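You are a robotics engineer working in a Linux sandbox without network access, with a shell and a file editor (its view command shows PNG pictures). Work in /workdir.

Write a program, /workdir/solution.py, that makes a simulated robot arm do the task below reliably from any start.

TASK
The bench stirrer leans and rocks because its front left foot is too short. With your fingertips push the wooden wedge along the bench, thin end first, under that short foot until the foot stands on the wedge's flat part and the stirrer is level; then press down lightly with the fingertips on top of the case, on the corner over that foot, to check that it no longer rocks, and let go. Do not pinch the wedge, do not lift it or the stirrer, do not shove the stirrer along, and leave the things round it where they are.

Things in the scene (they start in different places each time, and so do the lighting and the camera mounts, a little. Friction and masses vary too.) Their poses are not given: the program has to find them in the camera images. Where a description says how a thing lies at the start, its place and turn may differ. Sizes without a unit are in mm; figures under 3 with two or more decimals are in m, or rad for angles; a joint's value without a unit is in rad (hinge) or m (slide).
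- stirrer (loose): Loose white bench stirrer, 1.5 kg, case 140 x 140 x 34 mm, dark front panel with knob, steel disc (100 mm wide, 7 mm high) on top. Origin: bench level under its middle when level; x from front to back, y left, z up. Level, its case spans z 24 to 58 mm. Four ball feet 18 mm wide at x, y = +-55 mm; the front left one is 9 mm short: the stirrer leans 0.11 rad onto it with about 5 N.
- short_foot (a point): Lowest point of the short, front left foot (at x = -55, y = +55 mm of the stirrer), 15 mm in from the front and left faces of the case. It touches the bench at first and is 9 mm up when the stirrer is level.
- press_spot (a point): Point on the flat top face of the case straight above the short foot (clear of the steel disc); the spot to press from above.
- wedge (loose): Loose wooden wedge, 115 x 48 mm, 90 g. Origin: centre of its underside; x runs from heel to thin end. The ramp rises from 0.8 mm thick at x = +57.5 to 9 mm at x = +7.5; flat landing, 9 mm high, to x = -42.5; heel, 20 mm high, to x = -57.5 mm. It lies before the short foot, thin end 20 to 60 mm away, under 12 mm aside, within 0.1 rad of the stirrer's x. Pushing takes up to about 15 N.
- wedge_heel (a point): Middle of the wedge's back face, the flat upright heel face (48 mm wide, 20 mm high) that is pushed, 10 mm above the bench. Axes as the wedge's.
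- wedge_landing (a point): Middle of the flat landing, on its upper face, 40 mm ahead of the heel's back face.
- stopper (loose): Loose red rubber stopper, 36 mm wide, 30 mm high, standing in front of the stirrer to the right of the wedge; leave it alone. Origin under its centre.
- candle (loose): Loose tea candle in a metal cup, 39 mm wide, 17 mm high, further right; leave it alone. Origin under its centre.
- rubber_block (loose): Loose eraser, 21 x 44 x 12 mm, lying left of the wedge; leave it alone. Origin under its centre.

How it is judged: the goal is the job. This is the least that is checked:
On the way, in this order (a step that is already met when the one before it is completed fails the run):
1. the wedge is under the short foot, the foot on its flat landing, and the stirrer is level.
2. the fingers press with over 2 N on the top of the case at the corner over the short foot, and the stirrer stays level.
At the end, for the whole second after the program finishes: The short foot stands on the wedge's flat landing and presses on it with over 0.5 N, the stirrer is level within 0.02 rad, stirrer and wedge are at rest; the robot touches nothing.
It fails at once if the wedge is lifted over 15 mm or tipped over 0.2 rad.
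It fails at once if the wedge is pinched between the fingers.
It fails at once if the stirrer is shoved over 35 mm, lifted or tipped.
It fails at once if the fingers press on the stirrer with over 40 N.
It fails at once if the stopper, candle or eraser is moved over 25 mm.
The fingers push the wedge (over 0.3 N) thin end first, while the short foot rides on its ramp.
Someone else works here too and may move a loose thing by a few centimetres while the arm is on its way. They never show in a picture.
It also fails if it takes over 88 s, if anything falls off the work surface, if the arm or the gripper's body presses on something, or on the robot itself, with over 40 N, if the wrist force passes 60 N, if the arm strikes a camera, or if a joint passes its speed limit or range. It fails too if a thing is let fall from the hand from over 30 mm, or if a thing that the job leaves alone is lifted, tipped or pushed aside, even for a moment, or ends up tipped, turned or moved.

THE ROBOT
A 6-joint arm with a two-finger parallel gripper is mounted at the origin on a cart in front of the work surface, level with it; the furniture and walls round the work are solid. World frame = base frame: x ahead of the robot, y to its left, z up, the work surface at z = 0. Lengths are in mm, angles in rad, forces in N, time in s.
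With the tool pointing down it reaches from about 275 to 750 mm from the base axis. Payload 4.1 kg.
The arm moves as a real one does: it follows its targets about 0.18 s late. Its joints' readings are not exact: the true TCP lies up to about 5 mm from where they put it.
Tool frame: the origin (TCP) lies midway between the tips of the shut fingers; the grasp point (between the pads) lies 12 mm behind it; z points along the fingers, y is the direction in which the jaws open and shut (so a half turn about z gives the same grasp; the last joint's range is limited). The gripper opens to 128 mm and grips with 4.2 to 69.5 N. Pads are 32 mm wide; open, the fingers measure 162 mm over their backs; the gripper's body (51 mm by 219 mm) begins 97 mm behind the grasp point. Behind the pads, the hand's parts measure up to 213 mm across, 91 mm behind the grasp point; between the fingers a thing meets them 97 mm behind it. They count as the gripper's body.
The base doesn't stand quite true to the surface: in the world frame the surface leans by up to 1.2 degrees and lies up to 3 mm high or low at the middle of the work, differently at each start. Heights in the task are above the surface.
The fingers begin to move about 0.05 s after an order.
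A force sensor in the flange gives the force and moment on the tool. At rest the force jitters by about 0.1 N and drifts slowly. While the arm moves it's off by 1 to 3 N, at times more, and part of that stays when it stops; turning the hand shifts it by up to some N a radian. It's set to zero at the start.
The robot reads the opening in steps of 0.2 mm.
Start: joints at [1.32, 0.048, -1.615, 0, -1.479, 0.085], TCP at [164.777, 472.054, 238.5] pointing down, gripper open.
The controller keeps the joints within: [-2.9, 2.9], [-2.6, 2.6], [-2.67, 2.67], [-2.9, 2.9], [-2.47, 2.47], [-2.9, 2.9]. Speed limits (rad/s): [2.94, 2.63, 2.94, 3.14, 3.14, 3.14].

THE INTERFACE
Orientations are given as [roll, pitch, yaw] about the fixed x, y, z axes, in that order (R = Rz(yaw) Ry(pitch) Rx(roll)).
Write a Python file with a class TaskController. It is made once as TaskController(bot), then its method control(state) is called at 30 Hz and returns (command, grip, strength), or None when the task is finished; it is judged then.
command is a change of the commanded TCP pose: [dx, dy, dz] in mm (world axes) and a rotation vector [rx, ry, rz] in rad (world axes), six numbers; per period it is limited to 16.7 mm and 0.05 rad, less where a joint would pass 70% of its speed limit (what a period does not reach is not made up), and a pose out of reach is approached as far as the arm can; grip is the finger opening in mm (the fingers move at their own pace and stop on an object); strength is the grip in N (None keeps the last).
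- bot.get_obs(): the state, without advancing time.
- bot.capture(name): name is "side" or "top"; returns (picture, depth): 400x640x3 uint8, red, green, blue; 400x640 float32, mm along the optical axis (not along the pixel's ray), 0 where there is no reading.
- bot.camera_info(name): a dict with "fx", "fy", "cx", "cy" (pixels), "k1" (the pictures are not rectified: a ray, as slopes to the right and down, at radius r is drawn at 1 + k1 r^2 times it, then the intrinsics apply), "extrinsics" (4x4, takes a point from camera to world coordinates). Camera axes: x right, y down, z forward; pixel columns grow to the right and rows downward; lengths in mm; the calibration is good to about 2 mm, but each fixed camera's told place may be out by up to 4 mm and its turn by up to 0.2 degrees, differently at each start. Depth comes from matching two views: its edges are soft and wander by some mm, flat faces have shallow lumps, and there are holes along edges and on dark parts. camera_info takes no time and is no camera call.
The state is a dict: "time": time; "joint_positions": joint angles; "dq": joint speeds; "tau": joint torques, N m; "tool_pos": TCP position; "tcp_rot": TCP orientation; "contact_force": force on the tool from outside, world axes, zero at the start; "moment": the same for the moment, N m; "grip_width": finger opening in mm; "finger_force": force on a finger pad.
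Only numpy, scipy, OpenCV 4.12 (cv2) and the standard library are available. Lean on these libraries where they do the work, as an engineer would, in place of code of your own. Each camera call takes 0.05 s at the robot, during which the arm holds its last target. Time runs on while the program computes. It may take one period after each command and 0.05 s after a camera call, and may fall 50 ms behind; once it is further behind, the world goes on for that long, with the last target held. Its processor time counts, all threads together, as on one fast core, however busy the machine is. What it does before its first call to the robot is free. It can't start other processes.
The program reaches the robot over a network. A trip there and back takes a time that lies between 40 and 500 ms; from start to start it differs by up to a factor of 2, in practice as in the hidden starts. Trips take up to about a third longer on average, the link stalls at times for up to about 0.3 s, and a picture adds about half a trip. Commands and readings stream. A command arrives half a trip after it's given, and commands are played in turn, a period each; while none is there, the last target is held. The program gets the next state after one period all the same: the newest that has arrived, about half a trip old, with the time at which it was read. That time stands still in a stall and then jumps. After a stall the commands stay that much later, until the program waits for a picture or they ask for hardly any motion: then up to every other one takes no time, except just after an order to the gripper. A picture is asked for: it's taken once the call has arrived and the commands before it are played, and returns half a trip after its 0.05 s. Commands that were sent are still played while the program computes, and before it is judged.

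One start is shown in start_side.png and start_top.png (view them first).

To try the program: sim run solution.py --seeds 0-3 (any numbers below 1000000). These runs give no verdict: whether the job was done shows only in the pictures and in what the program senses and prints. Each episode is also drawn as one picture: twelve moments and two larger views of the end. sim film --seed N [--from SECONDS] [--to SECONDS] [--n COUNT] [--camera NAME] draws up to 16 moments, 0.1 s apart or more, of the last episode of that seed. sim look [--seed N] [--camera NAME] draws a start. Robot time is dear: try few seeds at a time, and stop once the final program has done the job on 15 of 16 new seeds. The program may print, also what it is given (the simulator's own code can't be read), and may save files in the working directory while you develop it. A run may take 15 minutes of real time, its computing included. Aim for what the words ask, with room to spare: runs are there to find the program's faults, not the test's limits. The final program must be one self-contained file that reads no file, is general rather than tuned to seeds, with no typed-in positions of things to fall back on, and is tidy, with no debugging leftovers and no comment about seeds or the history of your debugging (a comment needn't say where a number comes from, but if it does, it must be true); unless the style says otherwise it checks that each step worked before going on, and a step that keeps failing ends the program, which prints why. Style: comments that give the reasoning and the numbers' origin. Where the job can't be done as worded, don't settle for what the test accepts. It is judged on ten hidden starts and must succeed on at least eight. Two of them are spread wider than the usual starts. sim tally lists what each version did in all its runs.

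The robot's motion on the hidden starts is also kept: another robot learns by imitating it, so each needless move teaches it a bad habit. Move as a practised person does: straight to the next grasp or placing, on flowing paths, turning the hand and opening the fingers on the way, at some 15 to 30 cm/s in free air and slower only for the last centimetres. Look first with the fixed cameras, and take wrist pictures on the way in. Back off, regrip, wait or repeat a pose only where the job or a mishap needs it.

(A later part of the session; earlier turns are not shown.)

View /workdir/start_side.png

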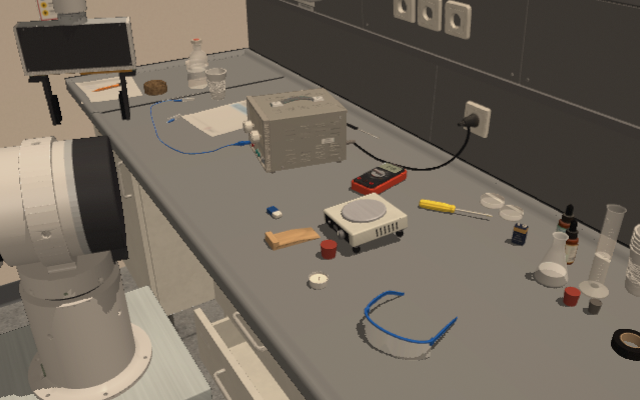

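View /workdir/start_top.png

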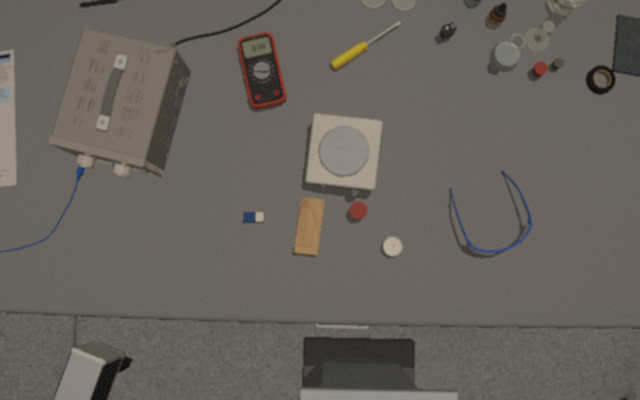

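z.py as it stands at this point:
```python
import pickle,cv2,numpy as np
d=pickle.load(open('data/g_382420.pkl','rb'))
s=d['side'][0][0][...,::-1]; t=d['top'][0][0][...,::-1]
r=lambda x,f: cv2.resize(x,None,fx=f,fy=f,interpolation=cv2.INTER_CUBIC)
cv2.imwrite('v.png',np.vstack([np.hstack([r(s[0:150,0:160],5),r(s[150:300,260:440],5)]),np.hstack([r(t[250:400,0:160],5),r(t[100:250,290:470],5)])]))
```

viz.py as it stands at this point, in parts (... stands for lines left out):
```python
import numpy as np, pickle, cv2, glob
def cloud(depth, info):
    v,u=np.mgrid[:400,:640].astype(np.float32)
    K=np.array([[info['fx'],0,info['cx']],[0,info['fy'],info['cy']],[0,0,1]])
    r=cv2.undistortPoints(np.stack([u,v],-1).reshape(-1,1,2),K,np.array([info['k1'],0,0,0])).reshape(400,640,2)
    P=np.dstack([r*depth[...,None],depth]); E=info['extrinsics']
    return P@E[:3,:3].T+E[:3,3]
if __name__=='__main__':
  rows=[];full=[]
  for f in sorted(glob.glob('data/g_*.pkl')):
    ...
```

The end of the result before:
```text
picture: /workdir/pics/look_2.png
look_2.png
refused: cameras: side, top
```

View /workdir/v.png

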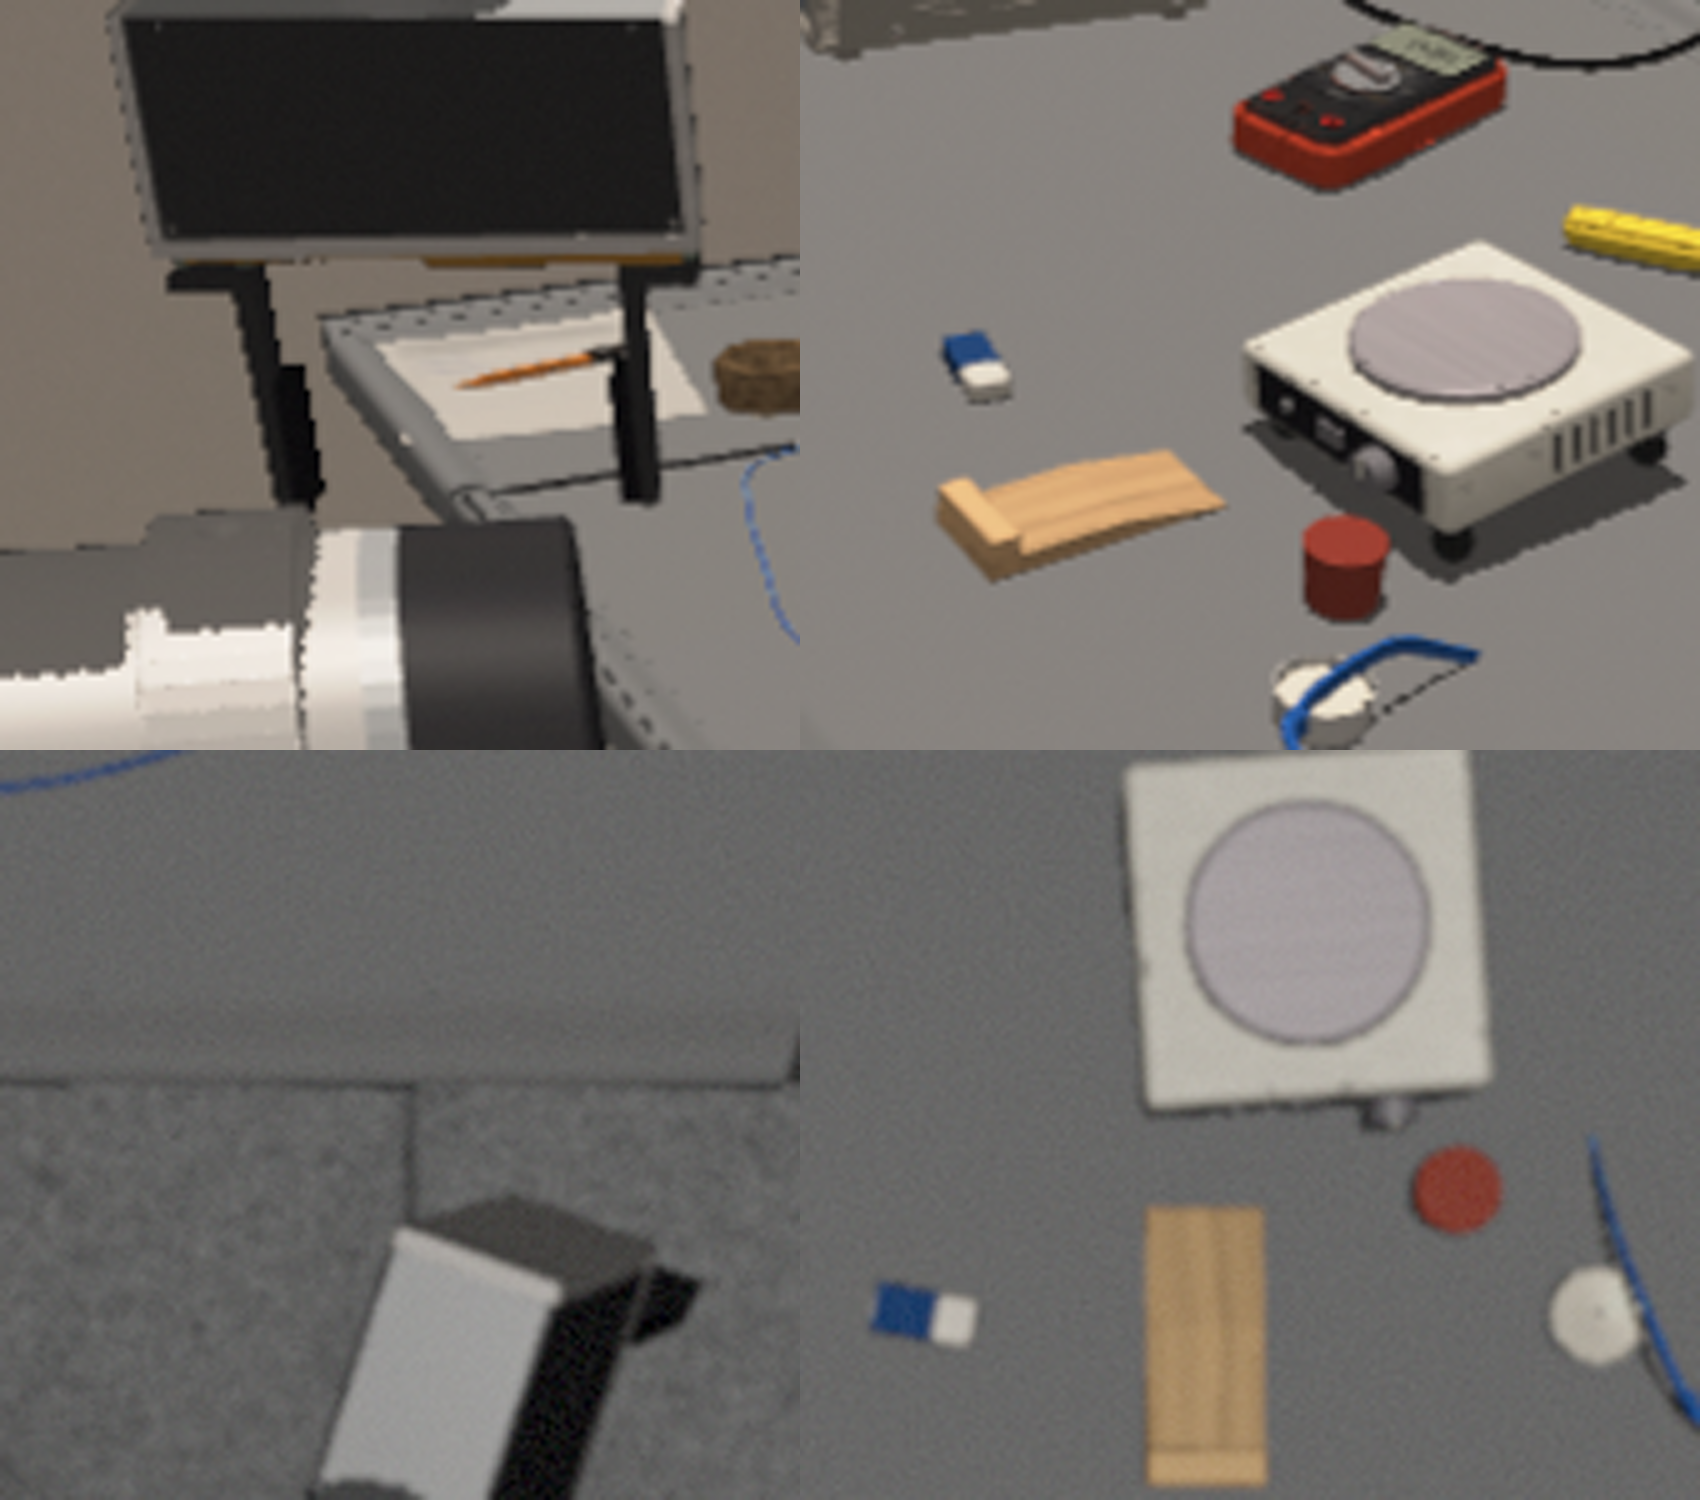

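```bash
cd /workdir; cat > vis.py <<'E'
import cv2
import numpy as np
from scipy.optimize import least_squares
from scipy.spatial.transform import Rotation

cv2.setNumThreads(1)

CASE_HALF, CASE_BOTTOM, CASE_TOP = 70.0, 24.0, 58.0
FOOT_RADIUS = 9.0
START_LEAN = 0.11
SHORT_FOOT = np.array([-55.0, 55.0, 9.0])
PRESS_SPOT = np.array([-55.0, 55.0, CASE_TOP])
WEDGE_HALF_LENGTH, WEDGE_HALF_WIDTH = 57.5, 24.0

class Failure(Exception):
    pass

def rot_z(a):
    c, s = np.cos(a), np.sin(a)
    return np.array([[c, -s, 0.0], [s, c, 0.0], [0.0, 0.0, 1.0]])

def wrap(a):
    return (a + np.pi) % (2 * np.pi) - np.pi

def on_wedge(pose, points):
    return points @ rot_z(pose[2]).T + [pose[0], pose[1], 0.0]

def on_stirrer(pose, points):
    lean = cv2.Rodrigues(pose[3] * np.array([-1.0, -1.0, 0.0]) / np.sqrt(2))[0]
    pivot = np.array([0.0, 0.0, FOOT_RADIUS])
    return on_wedge(pose, (points - pivot) @ lean.T + pivot)

def prism(profile, half_width):
    return np.array([[x, y, z] for x, z in profile for y in (-half_width, half_width)], float)

def box(x0, x1, half_width, z0, z1):
    return prism([(x0, z0), (x1, z0), (x1, z1), (x0, z1)], half_width)

WEDGE = [box(-57.5, -42.5, 24, 0, 20), prism([(-57.5, 0), (57.5, 0), (57.5, 0.8), (7.5, 9), (-57.5, 9)], 24)]
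BEV=1.0
CASE = [prism([(-70,24+BEV),(-70+BEV,24),(70-BEV,24),(70,24+BEV),(70,58-BEV),(70-BEV,58),(-70+BEV,58),(-70,58-BEV)],70)]
CASE = [box(-69.3,69.3,69.3,24.5,57.5)]

class Camera:
    def __init__(self, info):
        self.focal = np.array([info["fx"], info["fy"]])
        self.centre = np.array([info["cx"], info["cy"]])
        self.k1 = info["k1"]
        pose = np.array(info["extrinsics"], float)
        self.axes, self.place = pose[:3, :3], pose[:3, 3]

    def project(self, points):
        q = (points - self.place) @ self.axes
        ray = q[..., :2] / q[..., 2:]
        return ray * (1 + self.k1 * (ray ** 2).sum(-1, keepdims=True)) * self.focal + self.centre

    def rays(self, pixels):
        drawn = ((pixels - self.centre) / self.focal).reshape(-1, 1, 2)
        ray = cv2.undistortPoints(drawn, np.eye(3), np.array([self.k1, 0, 0, 0])).reshape(-1, 2)
        return np.c_[ray, np.ones(len(ray))] @ self.axes.T

    def at_height(self, pixels, z):
        rays = self.rays(pixels)
        return self.place + rays * ((z - self.place[2]) / rays[:, 2:])

def pixels_of(mask):
    return np.argwhere(mask)[:, ::-1].astype(float)

def survey(camera, depth):
    v, u = np.mgrid[0:depth.shape[0]:2, 0:depth.shape[1]:2]
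    d = depth[::2, ::2]
    pts = (camera.place + camera.rays(np.dstack([u, v]).astype(float)) * d.reshape(-1, 1)).reshape(*d.shape, 3)
    reach = np.hypot(pts[..., 0], pts[..., 1])
    near = pts[(d > 0) & (abs(pts[..., 2]) < 25) & (reach > 275) & (reach < 900)][::3]
    A = np.c_[near[:, :2], np.ones(len(near))]
    plane = np.array([0, 0, np.median(near[:, 2])])
    for tol in (15, 8, 6, 5, 5):
        keep = abs(near[:, 2] - A @ plane) < tol
        plane = np.linalg.lstsq(A[keep], near[keep, 2], rcond=None)[0]
    height = np.where(d > 0, pts[..., 2] - pts[..., :2] @ plane[:2] - plane[2], 0)
    return plane, pts, height

def blobs(mask, min_area):
    n, labels, stats, _ = cv2.connectedComponentsWithStats(mask.astype(np.uint8))
    return [labels == k for k in range(1, n) if stats[k, cv2.CC_STAT_AREA] >= min_area]

def rectangle(xy):
    centre, (a, b), angle = cv2.minAreaRect(xy.astype(np.float32))
    angle = np.radians(angle) + (np.pi / 2 if b > a else 0)
    return np.array(centre), max(a, b), min(a, b), angle

class View:
    def __init__(self, camera, picture, bench_pixels):
        self.camera = camera
        rgb = picture.astype(np.float32)
        u, v = np.clip(bench_pixels, 0, [639, 399]).astype(int).T
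        rgb /= np.median(rgb[v, u], axis=0).astype(np.float32)
        self.rgb=rgb
        self.grey = rgb.mean(2)
        self.wood = rgb[..., 1] - rgb[..., 2]

def find(camera, picture, depth):
    plane, pts, height = survey(camera, depth)
    view = View(camera, picture, 2*pixels_of((abs(height) < 3)&(depth[::2,::2]>0))[::10])
    tall = cv2.resize(cv2.medianBlur(height.astype(np.float32), 3), None, fx=2, fy=2)
    best=[]
    m=cv2.morphologyEx(((tall > 36) & (tall < 85) & (view.grey > 1.0)).astype(np.uint8),cv2.MORPH_OPEN,np.ones((5,5)))
    for blob in blobs(m, 1500):
        c, a, b, ang = rectangle(camera.at_height(pixels_of(blob), CASE_TOP)[:, :2])
        best.append((abs(a-140)+abs(b-140), c, ang,a,b))
    e,c,ang,a,b=min(best,key=lambda t:t[0]); print('stirrer',len(best),e,a,b)
    wood=cv2.GaussianBlur(view.wood,(3,3),0)
    W=[]
    for blob in blobs((wood>0.15)&(view.rgb[...,0]>1.1*view.rgb[...,1])&(tall<30),400):
        cw,a,b,aw=rectangle(camera.at_height(pixels_of(blob), 8)[:, :2])
        W.append((abs(a-115)+abs(b-48)+max(0,np.linalg.norm(cw-c)-250),cw,aw,a,b))
    e,cw,aw,a,b=min(W,key=lambda t:t[0]); print('wedge',len(W),e,a,b)
    if np.dot(c-cw,[np.cos(aw),np.sin(aw)])<0: aw+=np.pi
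    aw=wrap(aw)
    ang=aw+wrap(4*(ang-aw))/4
    return plane,np.r_[c,ang,START_LEAN],np.r_[cw,aw]

def hull(pixels):
    return cv2.convexHull(pixels.astype(np.float32), clockwise=False, returnPoints=False).ravel()

def outside(pixels, corners):
    """signed distance-ish outside hull"""
    a = corners[hull(corners)]
    e = np.roll(a, -1, 0) - a
    n = np.c_[e[:, 1], -e[:, 0]] / np.linalg.norm(e, axis=1, keepdims=True)
    return (pixels @ n.T - (a * n).sum(1)).max(1)

def outline(camera, parts, place, covers=()):
    shapes = [camera.project(place(p)) for p in parts]
    points, normals = [], []
    for part, shape in zip(parts, shapes):
        ring = hull(shape)
        for i, j in zip(ring, np.roll(ring, -1)):
            e = shape[j] - shape[i]
            length = np.linalg.norm(e)
            if length < 4: continue
            t = np.linspace(1.5/length, 1-1.5/length, int(length / 1.5))[:, None]
            points.append(part[i] + t * (part[j] - part[i]))
            normals.append(np.tile([e[1] / length, -e[0] / length], (len(t), 1)))
    points, normals = np.vstack(points), np.vstack(normals)
    px = camera.project(place(points))
    keep = np.ones(len(px), bool)
    for shape in shapes:
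        keep &= outside(px + 1.5 * normals, shape) > 0.7
    for cover in covers:
        keep &= outside(px, camera.project(cover)) > 2.5
    return points[keep], px[keep], normals[keep]

def edges(image, px, normals, reach):
    s = np.arange(-reach - 1, reach + 1.01, 0.25)
    grid = (px[:, None] + s[:, None] * normals[:, None]).astype(np.float32)
    prof = cv2.remap(image, grid, None, cv2.INTER_LINEAR, borderMode=cv2.BORDER_REPLICATE)
    prof = cv2.GaussianBlur(prof, (7, 1), 1.5)
    drop = prof[:, :-8] - prof[:, 8:]
    k = drop.argmax(1)
    return px + s[4:-4][k, None] * normals, drop.max(1)*(k>0)*(k<drop.shape[1]-1)

def fit(targets, start, sigma, reaches=(5,3,2)):
    """targets: (view,image,parts,place(params,points),covers,min_step)"""
    params = start.copy()
    for reach in reaches:
        seen = []
        for cam, image, parts, place, covers, step in targets:
            pts, px, n = outline(cam, parts, lambda p: place(params, p), covers(params))
            if len(pts)==0: seen.append((cam,place,pts,px,n)); continue
            found, strength = edges(image, px, n, reach)
            ok = strength > step
            seen.append((cam, place, pts[ok], found[ok], n[ok]))
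        def misses(q):
            return [((cam.project(place(q, pts)) - found) * n).sum(1) for cam, place, pts, found, n in seen]
        params = least_squares(lambda q: np.concatenate(misses(q) + [0.5*(q - start) / sigma]), params, x_scale=sigma,
                               loss="cauchy" if reach<4 else 'soft_l1', f_scale=0.7, max_nfev=8, xtol=1e-4,ftol=1e-3).x
    return params, misses(params), seen
E
cat > t1.py <<'E'
from vis import *
import pickle,glob,time
np.set_printoptions(precision=3,suppress=True,linewidth=160)
def draw(im,seen,cam,p,c,f=6,w=75):
    u,v=cam.project(c).astype(int); u0,v0=max(u-w,0),max(v-w,0)
    o=cv2.resize(im[v0:v0+2*w,u0:u0+2*w,::-1],None,fx=f,fy=f,interpolation=cv2.INTER_CUBIC)
    for cm,place,pts,found,n in seen:
        if cm is not cam: continue
        for a,col in((found,(0,255,0)),(cm.project(place(p,pts)),(0,0,255))):
            for q in a: cv2.circle(o,tuple(np.round((q-[u0,v0]+.5)*f-.5).astype(int)),1,col,-1)
    return o
if __name__=='__main__':
 out=[]
 for f in sorted(glob.glob('data/g_*.pkl')):
  d=pickle.load(open(f,'rb'))
  for k in (0,1):
    t0=time.process_time()
    top,side=Camera(d['top_info']),Camera(d['side_info'])
    plane,S,W=find(top,*d['top'][k]); 
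    R=Rotation.align_vectors([[-plane[0],-plane[1],1]],[[0,0,1]])[0].as_matrix(); o=np.r_[S[:2],0]
    for c in(top,side): c.axes=R.T@c.axes; c.place=R.T@(c.place-o)+o
    g=np.mgrid[-200:201:20,-200:201:20].reshape(2,-1).T; g=np.c_[g+W[:2],np.zeros(len(g))]
    vt,vs=View(top,d['top'][k][0],top.project(g)),View(side,d['side'][k][0],side.project(g))
    T=[]
    for v,sh in((vt,0),(vs,1)):
        ps=lambda q,p,sh=sh:on_stirrer(q[:4],p)+sh*q[7:]
        T+=[(v.camera,v.grey,CASE,ps,lambda q:[],0.08),(v.camera,v.wood,WEDGE,lambda q,p,sh=sh:on_wedge(q[4:7],p)+sh*q[7:],lambda q,ps=ps:[ps(q,CASE[0])],0.06)]
    p,m,seen=fit(T,np.r_[S,W,0,0,0],np.array([10,10,.1,.05,10,10,.1,2,2,2]),(7,4,2,2))
    print(plane,S,W,'\n',p,[(len(x),round(x.mean(),2),round(x.std(),2)) for x in m],time.process_time()-t0)
    foot=on_stirrer(p[:4],SHORT_FOOT); print('foot in wedge',(foot-np.r_[p[4:6],0])@rot_z(p[6]))
  out.append(np.vstack([draw(d[n][k][0],seen,c,p,foot+[0,-20,20],5,70) for n,c in(('top',top),('side',side))]))
 cv2.imwrite('v.png',np.hstack(out[1:]))
E
OMP_NUM_THREADS=1 python3 t1.py | sed 's/np.float64//g'
```

View /workdir/v.png

```text
stirrer 1 3.2231292724609375 139.88682556152344 136.89004516601562
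wedge 1 1.2603988647460938 115.11343383789062 49.14696502685547
[  0.017   0.003 -12.613] [642.471 -21.531   0.042   0.11 ] [476.944  19.94   -0.014] 
 [648.795 -25.161   0.045   0.138 477.916  20.179  -0.014   7.652  12.219 -11.676] [(182, (0.45), (0.21)), (126, (-0.02), (0.14)), (108, (0.08), (0.39)), (103, (0.1), (0.4))] 0.08970282999999996
foot in wedge [113.888   8.207  -1.672]
stirrer 1 1.686431884765625 139.96450805664062 138.34906005859375
wedge 2 1.2619667053222656 115.1148452758789 49.14712142944336
[  0.018   0.004 -12.903] [642.244 -23.348   0.052   0.11 ] [476.945  19.94   -0.014] 
 [648.809 -25.153   0.046   0.138 477.802  20.213  -0.013   8.086  12.62  -12.023] [(182, (0.46), (0.21)), (126, (-0.01), (0.17)), (108, (0.08), (0.4)), (103, (0.1), (0.4))] 0.08302544099999998
foot in wedge [113.991   8.083  -1.679]
stirrer 1 4.368743896484375 142.16998291015625 137.80123901367188
wedge 1 2.565929412841797 115.14434814453125 50.42158126831055
[0.004 0.016 0.069] [716.615 -25.043  -0.242   0.11 ] [590.923  63.201  -0.334] 
 [722.744 -29.242  -0.247   0.123 591.897  62.829  -0.332   7.503  18.394 -10.897] [(178, (0.56), (0.61)), (123, (-0.12), (0.24)), (116, (0.12), (0.4)), (97, (0.01), (0.57))] 0.08696722899999998
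foot in wedge [94.669  5.309 -0.54 ]
stirrer 1 4.1347198486328125 141.56210327148438 137.42738342285156
wedge 1 2.7251319885253906 115.4038314819336 50.3213005065918
[0.004 0.016 0.307] [715.903 -25.017  -0.248   0.11 ] [590.817  63.286  -0.335] 
 [722.694 -29.189  -0.246   0.124 591.85   62.895  -0.333   7.539  18.407 -10.914] [(178, (0.55), (0.6)), (123, (-0.09), (0.24)), (115, (0.13), (0.4)), (97, (0.02), (0.57))] 0.08139200899999999
foot in wedge [94.636  5.411 -0.587]
stirrer 1 2.7241363525390625 141.64759826660156 138.9234619140625
wedge 2 1.9553642272949219 114.71034240722656 49.665706634521484
[-0.002  0.011  4.765] [672.649 111.021  -0.269   0.11 ] [560.682 206.669  -0.251] 
 [676.972 108.613  -0.296   0.123 561.348 206.553  -0.246   1.903  12.899  -8.224] [(180, (0.53), (0.2)), (126, (-0.06), (0.18)), (104, (0.1), (0.37)), (90, (0.05), (0.3))] 0.07928539499999998
foot in wedge [84.196 -9.64  -0.572]
stirrer 1 5.3202362060546875 141.41329956054688 136.0930633544922
wedge 2 1.7525367736816406 114.82070922851562 49.573246002197266
[-0.002  0.011  4.886] [672.672 110.16   -0.282   0.11 ] [560.604 206.567  -0.255] 
 [676.981 108.613  -0.296   0.125 561.325 206.541  -0.244   1.548  12.316  -7.877] [(180, (0.55), (0.19)), (126, (-0.08), (0.19)), (106, (0.08), (0.39)), (90, (0.04), (0.26))] 0.07675120599999996
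foot in wedge [84.254 -9.706 -0.707]
stirrer 1 1.9423828125 139.49171447753906 138.56590270996094
wedge 1 3.8582115173339844 116.61739349365234 50.24081802368164
[-0.019  0.002 18.412] [605.365 202.474   0.274   0.11 ] [443.028 209.928   0.24 ] 
 [610.163 201.332   0.266   0.132 443.119 210.036   0.248   9.859   1.471  -9.884] [(183, (0.36), (0.23)), (129, (-0.08), (0.15)), (105, (0.21), (0.38)), (90, (0.0), (0.21))] 0.08388960600000006
foot in wedge [104.277   4.099  -1.258]
stirrer 1 1.199737548828125 140.03164672851562 138.8319091796875
wedge 1 3.749279022216797 116.50846099853516 50.24081802368164
[-0.018  0.003 17.834] [604.684 201.122   0.301   0.11 ] [442.976 209.915   0.24 ] 
 [610.162 201.329   0.267   0.131 443.053 210.033   0.246  10.166   2.047 -10.199] [(183, (0.35), (0.22)), (129, (-0.08), (0.16)), (105, (0.22), (0.4)), (90, (-0.01), (0.23))] 0.07997068200000013
foot in wedge [104.314   4.236  -1.141]
```

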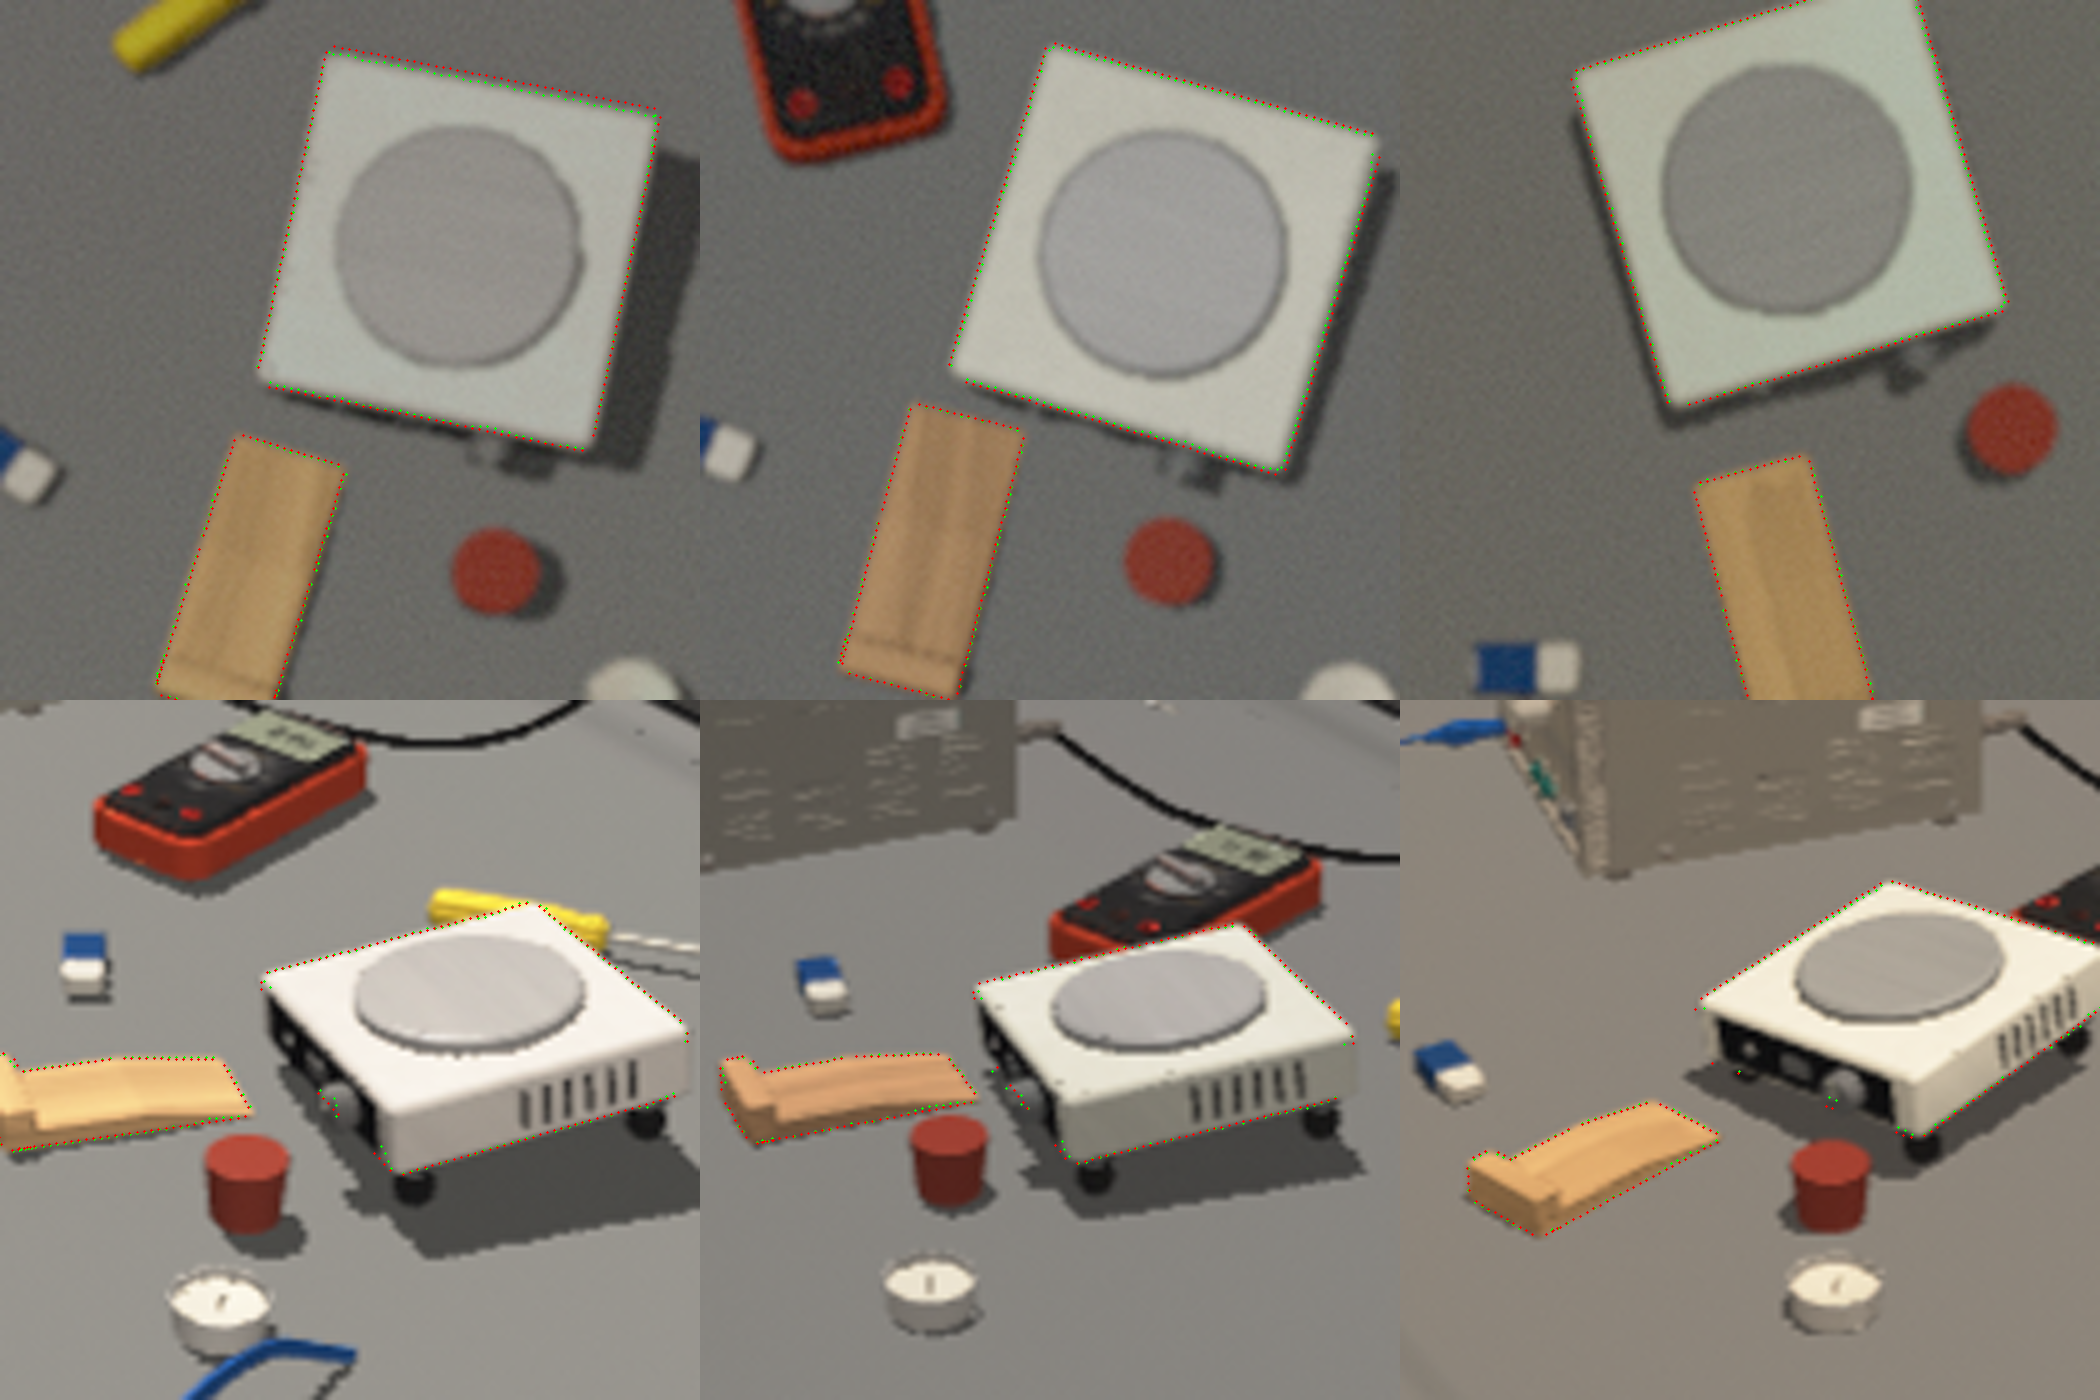

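```bash
cd /workdir; (cat vis.py; cat <<'E'
import pickle
CASE=[prism([(-68.3,57.5),(68.3,57.5)],68.3)]
class TaskController:
    def __init__(s, bot):
        s.bot=bot; s.st=bot.get_obs(); s.d={'caps':[],'log':[],'info':{n:bot.camera_info(n) for n in('top','side')}}
        s.pos=s.st['tool_pos'].copy(); s.yaw=s.st['tcp_rot'][2]; s.gen=s.run(); s.tag=''; s.grip=128
    def save(s): pickle.dump(s.d,open('/workdir/data/e_%d.pkl'%int(s.d['info']['top']['extrinsics'][0][3]*1000),'wb'))
    def cap(s,n,tag):
        a=s.bot.capture(n); s.d['caps'].append((tag,n,a,s.bot.get_obs(),s.pos.copy(),s.yaw)); return a
    def control(s, st):
        s.st=st; s.d['log'].append((s.tag,st,s.pos.copy(),s.yaw))
        c=next(s.gen,None)
        if c is None: s.save(); return None
        return c,s.grip,20
    def go(s,p,yaw,T,stop=None):
        p0,y0=s.pos.copy(),s.yaw; N=int(T*30)
        for i in range(1,N+1):
            t=i/N; u=t*t*(3-2*t) if stop is None else t
            q=p0+u*(p-p0); y=y0+u*(yaw-y0); c=np.r_[q-s.pos,0,0,y-s.yaw]; s.pos,s.yaw=q,y
            yield c
            if stop and stop(): return
    def wait(s,T):
        for i in range(int(T*30)): yield np.zeros(6)
    def run(s):
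        top=Camera(s.d['info']['top']); a=s.cap('top','start'); s.cap('side','start')
        plane,S,W=find(top,*a); S[:2]+=5*rot_z(S[2])[:2,:2]@[1,-.7]
        z=lambda p: p+[0,0,(p[:2]-S[:2])@plane[:2]]
        s.grip=10; s.tag='go'
        yield from s.go(z(on_wedge(W,np.array([-57.5-16-25,0,50.]))),W[2],2.6)
        yield from s.wait(.3)
        s.cap('side','hover'); s.cap('top','hover'); s.save()
        s.tag='down'
        yield from s.go(z(on_wedge(W,np.array([-57.5-16-20,0,12.]))),W[2],.8)
        yield from s.wait(.7); f0=s.st['contact_force'].copy(); s.tag='touch'
        yield from s.go(s.pos-[0,0,24],W[2],3,lambda:s.st['contact_force'][2]-f0[2]>3)
        zt=s.st['tool_pos'].copy(); print('touch',zt, 'exp',z(np.r_[zt[:2],0]))
        s.tag='up'
        yield from s.go(np.r_[s.pos[:2],zt[2]+8],W[2],.4)
        yield from s.wait(.3)
        s.cap('side','low'); s.cap('top','low'); s.save()
        foot=on_stirrer(S,SHORT_FOOT); e=foot-rot_z(W[2])[:,0]*(42+16); e[2]=s.pos[2]+(e-s.pos)[:2]@plane[:2]
        s.tag='push'
        yield from s.go(e,W[2],3.5)
        yield from s.wait(.3)
        s.cap('side','pushed'); s.cap('top','pushed'); s.save()
        s.tag='over'
        yield from s.go(s.pos-8*rot_z(W[2])[:,0]+[0,0,70],W[2],.8)
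        S[3]=0; p=z(on_stirrer(S,PRESS_SPOT+[-2,2,0]))
        yield from s.go(p+[0,0,12],S[2],.8)
        yield from s.wait(.3)
        s.cap('side','over'); s.cap('top','over'); s.save()
        yield from s.wait(.3); f0=s.st['contact_force'].copy(); s.tag='press'
        yield from s.go(p-[0,0,12],S[2],3,lambda:s.st['contact_force'][2]-f0[2]>3)
        print('press',s.st['tool_pos'],p)
        yield from s.wait(.5)
        s.cap('side','press'); s.tag='leave'
        yield from s.go(s.pos+[0,0,50],S[2],.8)
E
) > exp1.py; sim run exp1.py --seeds 0-3
```

```text
seed 0: stopped at 8.31 s: the force at the wrist passed 60 N (8.31 s)
  peaks (forces smoothed over 0.04 s; joint_speed as a share of its limit): {'wrist_N': 60.69, 'joint_speed': 0.16}
  printed:
    stirrer 1 2.7241363525390625 141.64759826660156 138.9234619140625
    wedge 2 1.9553642272949219 114.71034240722656 49.665706634521484
    touch [470.20887149 229.84429121   3.97839309] exp [470.20887149 229.84429121   1.71084268]
seed 1: stopped at 8.37 s: the force at the wrist passed 60 N (8.37 s)
  peaks (forces smoothed over 0.04 s; joint_speed as a share of its limit): {'wrist_N': 60.73, 'joint_speed': 0.15}
  printed:
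    stirrer 1 1.9423828125 139.49171447753906 138.56590270996094
    wedge 1 3.8582115173339844 116.61739349365234 50.24081802368164
    touch [352.25188401 187.70170414   2.5944323 ] exp [352.25188401 187.70170414   4.7919591 ]
seed 2: stopped at 9.11 s: the force at the wrist passed 60 N (9.11 s)
  peaks (forces smoothed over 0.04 s; joint_speed as a share of its limit): {'wrist_N': 60.29, 'joint_speed': 0.23}
  printed:
    stirrer 1 4.368743896484375 142.16998291015625 137.80123901367188
    wedge 1 2.565929412841797 115.14434814453125 50.42158126831055
    touch [502.71282846  93.83758261  -0.93696088] exp [502.71282846  93.83758261   1.03840382]
seed 3: stopped at 8.66 s: the force at the wrist passed 60 N (8.66 s)
  peaks (forces smoothed over 0.04 s; joint_speed as a share of its limit): {'wrist_N': 60.48, 'joint_speed': 0.26}
  printed:
    stirrer 1 3.2231292724609375 139.88682556152344 136.89004516601562
    wedge 1 1.2603988647460938 115.11343383789062 49.14696502685547
    touch [383.53889041  21.22026017  -5.86956917] exp [383.53889041  21.22026017  -4.3626612 ]
seed 0 drawn, picture: /workdir/pics/film_8_0.png
seed 1 drawn, picture: /workdir/pics/film_8_1.png
seed 2 drawn, picture: /workdir/pics/film_8_2.png
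seed 3 drawn, picture: /workdir/pics/film_8_3.png
4 run
```

View /workdir/pics/film_8_0.png

```bash
cd /workdir; cat > z.py <<'E'
import pickle,cv2,numpy as np,glob
from vis import *
rows=[]
for f in sorted(glob.glob('data/e_*.pkl')):
    d=pickle.load(open(f,'rb')); row=[]
    st=d['caps'][2][3]; print(f,st['tool_pos'],d['caps'][2][4],st['grip_width'],st['contact_force'],[round(c[3]['time'],2) for c in d['caps']])
    for tag,n,(im,de),o,pos,yaw in [d['caps'][i] for i in (1,2,3)]:
        c=Camera(d['info'][n]); u,v=c.project(st['tool_pos']+[60,0,30]).astype(int); u0,v0=max(u-110,0),min(max(v-90,0),220)
        x=cv2.resize(im[v0:v0+180,u0:u0+220,::-1],None,fx=3,fy=3,interpolation=cv2.INTER_CUBIC)
        cv2.circle(x,tuple(((c.project(st['tool_pos'])-[u0,v0]+.5)*3).astype(int)),2,(0,255,0),-1)
        row.append(x)
    rows.append(np.hstack(row))
cv2.imwrite('v.png',np.vstack(rows))
E
python3 z.py
```

View /workdir/v.png

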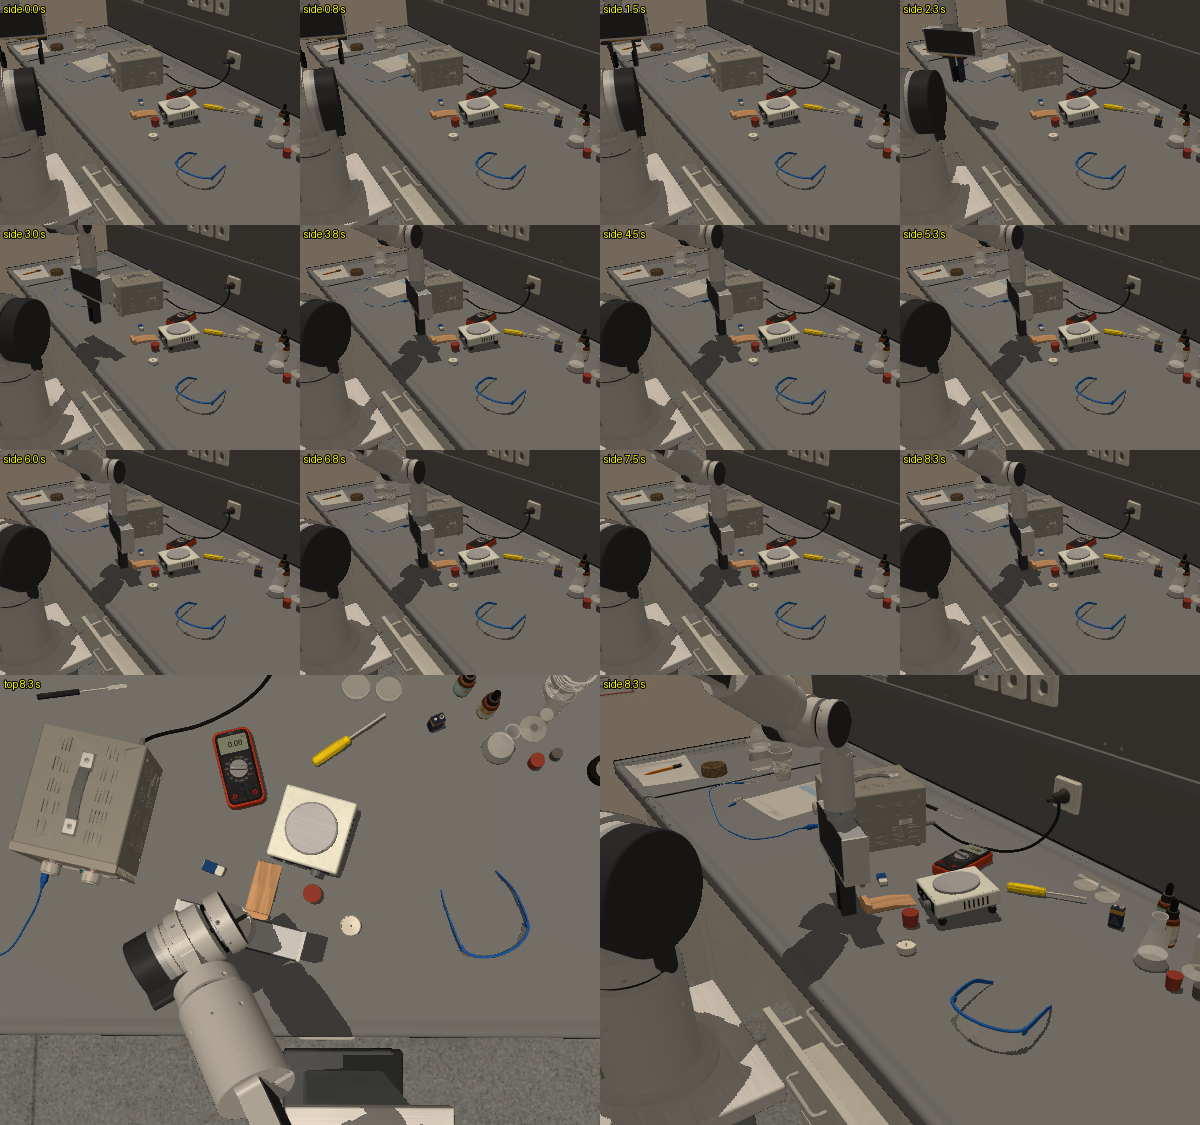

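```text
data/e_382420.pkl [378.48603373  22.00937305  45.98084613] [378.45386413  21.32919514  45.55089625] 10.065000000000001 [ 0.11658569 -2.02867012 -0.28179071] [0.34, 0.77, 4.17, 4.67]
data/e_389615.pkl [497.55009524  96.25698899  51.45659417] [497.87771094  95.52351401  51.04484211] 10.065000000000001 [-2.97382013 -1.12131276 -0.02354551] [0.35, 0.9, 4.29, 4.88]
data/e_408236.pkl [465.01158944 231.68556553  52.05680524] [465.27792958 231.16885295  51.73432145] 10.065000000000001 [  7.43226107 -10.41352192   0.09748319] [0.31, 0.81, 4.15, 4.62]
data/e_432715.pkl [347.34587784 187.06085359  55.14202059] [347.34324562 186.5484033   54.88081455] 10.065000000000001 [-6.67983348e+00 -3.21581132e-03 -4.15751235e-01] [0.28, 0.6, 3.96, 4.32]
```

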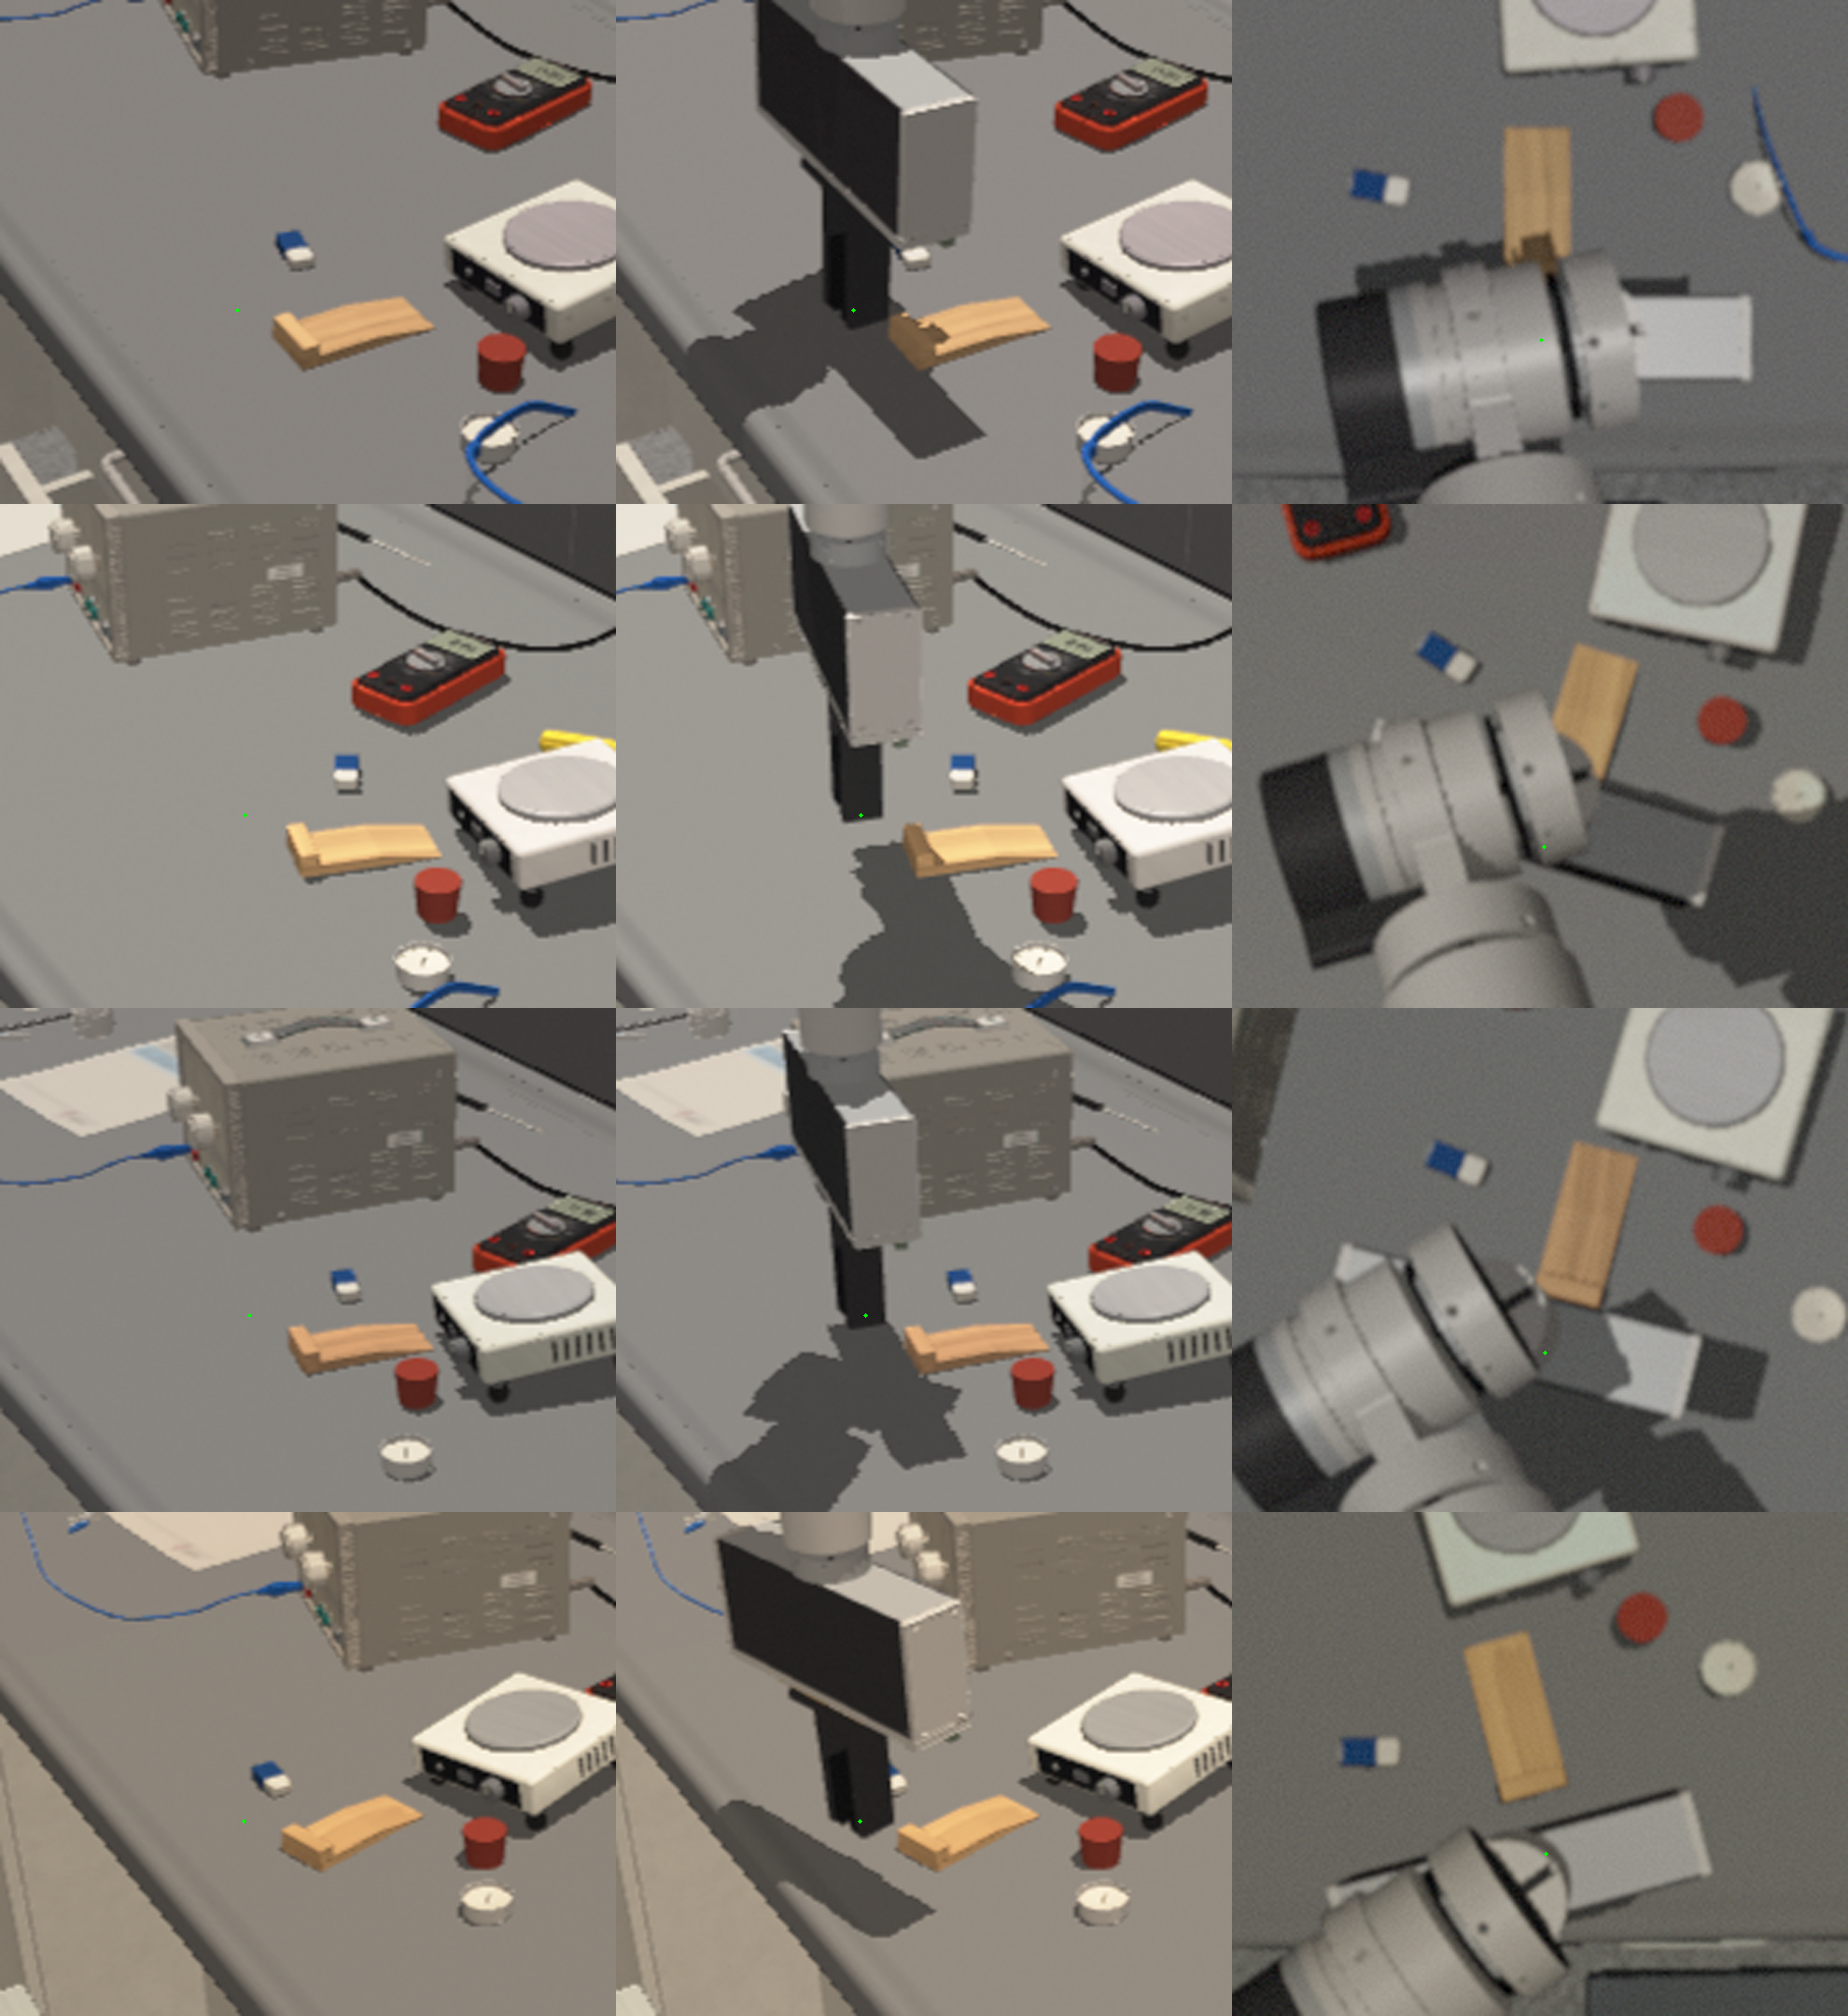

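```bash
cd /workdir; python3 - <<'E'
s=open('exp1.py').read()
a=s.index("        yield from s.wait(.7); f0"); b=s.index("        yield from s.wait(.3)\n        s.cap('side','low')")
s=s[:a]+s[b:]
s=s.replace("-20,0,12.]","-20,0,9.]").replace("p+[0,0,12],S[2],.8","p+[0,0,8],S[2],.8").replace("p-[0,0,12],S[2],3,","p-[0,0,8],S[2],16,").replace("f0[2]>3)\n        print('press'","f0[2]>1.5)\n        s.save(); print('press'").replace("s.wait(.5)\n","s.wait(2); s.save()\n")
open('exp1.py','w').write(s)
E
sim run exp1.py --seeds 4-7; ls data
```

```text
seed 4: stopped at 0.82 s: the program stopped with an error, or used up its computing time (0.82 s)
  peaks (forces smoothed over 0.04 s; joint_speed as a share of its limit): {'wrist_N': 0.02, 'joint_speed': 0.0}
  printed:
    Traceback (most recent call last):
      File "/workdir/exp1.py", line 190, in control
        c=next(s.gen,None)
      File "/workdir/exp1.py", line 204, in run
        plane,S,W=find(top,*a); S[:2]+=5*rot_z(S[2])[:2,:2]@[1,-.7]
                  ~~~~^^^^^^^^
      File "/workdir/exp1.py", line 117, in find
        e,cw,aw,a,b=min(W,key=lambda t:t[0]); print('wedge',len(W),e,a,b)
                    ~~~^^^^^^^^^^^^^^^^^^^^^
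    ValueError: min() iterable argument is empty
    stirrer 1 3.7908935546875 141.91807556152344 138.12718200683594
seed 5: ran (30.9 s)
  peaks (forces smoothed over 0.04 s; joint_speed as a share of its limit): {'wrist_N': 10.57, 'joint_speed': 0.21}
  printed:
    stirrer 1 3.9939727783203125 139.06944274902344 136.93658447265625
    wedge 1 35.61704635620117 99.39089965820312 27.992053985595703
    press [585.41785975  83.28118727  55.7806441 ] [585.25834346  82.80821068  59.28182599]
seed 6: stopped at 0.69 s: the program stopped with an error, or used up its computing time (0.69 s)
  peaks (forces smoothed over 0.04 s; joint_speed as a share of its limit): {'wrist_N': 0.04, 'joint_speed': 0.0}
  printed:
    Traceback (most recent call last):
      File "/workdir/exp1.py", line 190, in control
        c=next(s.gen,None)
      File "/workdir/exp1.py", line 204, in run
        plane,S,W=find(top,*a); S[:2]+=5*rot_z(S[2])[:2,:2]@[1,-.7]
                  ~~~~^^^^^^^^
      File "/workdir/exp1.py", line 117, in find
        e,cw,aw,a,b=min(W,key=lambda t:t[0]); print('wedge',len(W),e,a,b)
                    ~~~^^^^^^^^^^^^^^^^^^^^^
    ValueError: min() iterable argument is empty
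    stirrer 1 3.701171875 141.39744567871094 137.69627380371094
seed 7: ran (25.08 s)
  peaks (forces smoothed over 0.04 s; joint_speed as a share of its limit): {'wrist_N': 7.54, 'joint_speed': 0.19}
  printed:
    stirrer 1 5.5299224853515625 142.48214721679688 136.9522247314453
    wedge 1 1.4009132385253906 115.12950134277344 49.27141189575195
    press [659.81805374 132.35791657  60.30299351] [659.80160326 132.31407056  58.67092128]
seed 5 drawn, picture: /workdir/pics/film_12_5.png
seed 7 drawn, picture: /workdir/pics/film_12_7.png
4 run
e_382420.pkl
e_386103.pkl
e_389615.pkl
e_399025.pkl
e_408236.pkl
e_432715.pkl
g_382420.pkl
g_389615.pkl
g_408236.pkl
g_432715.pkl
```

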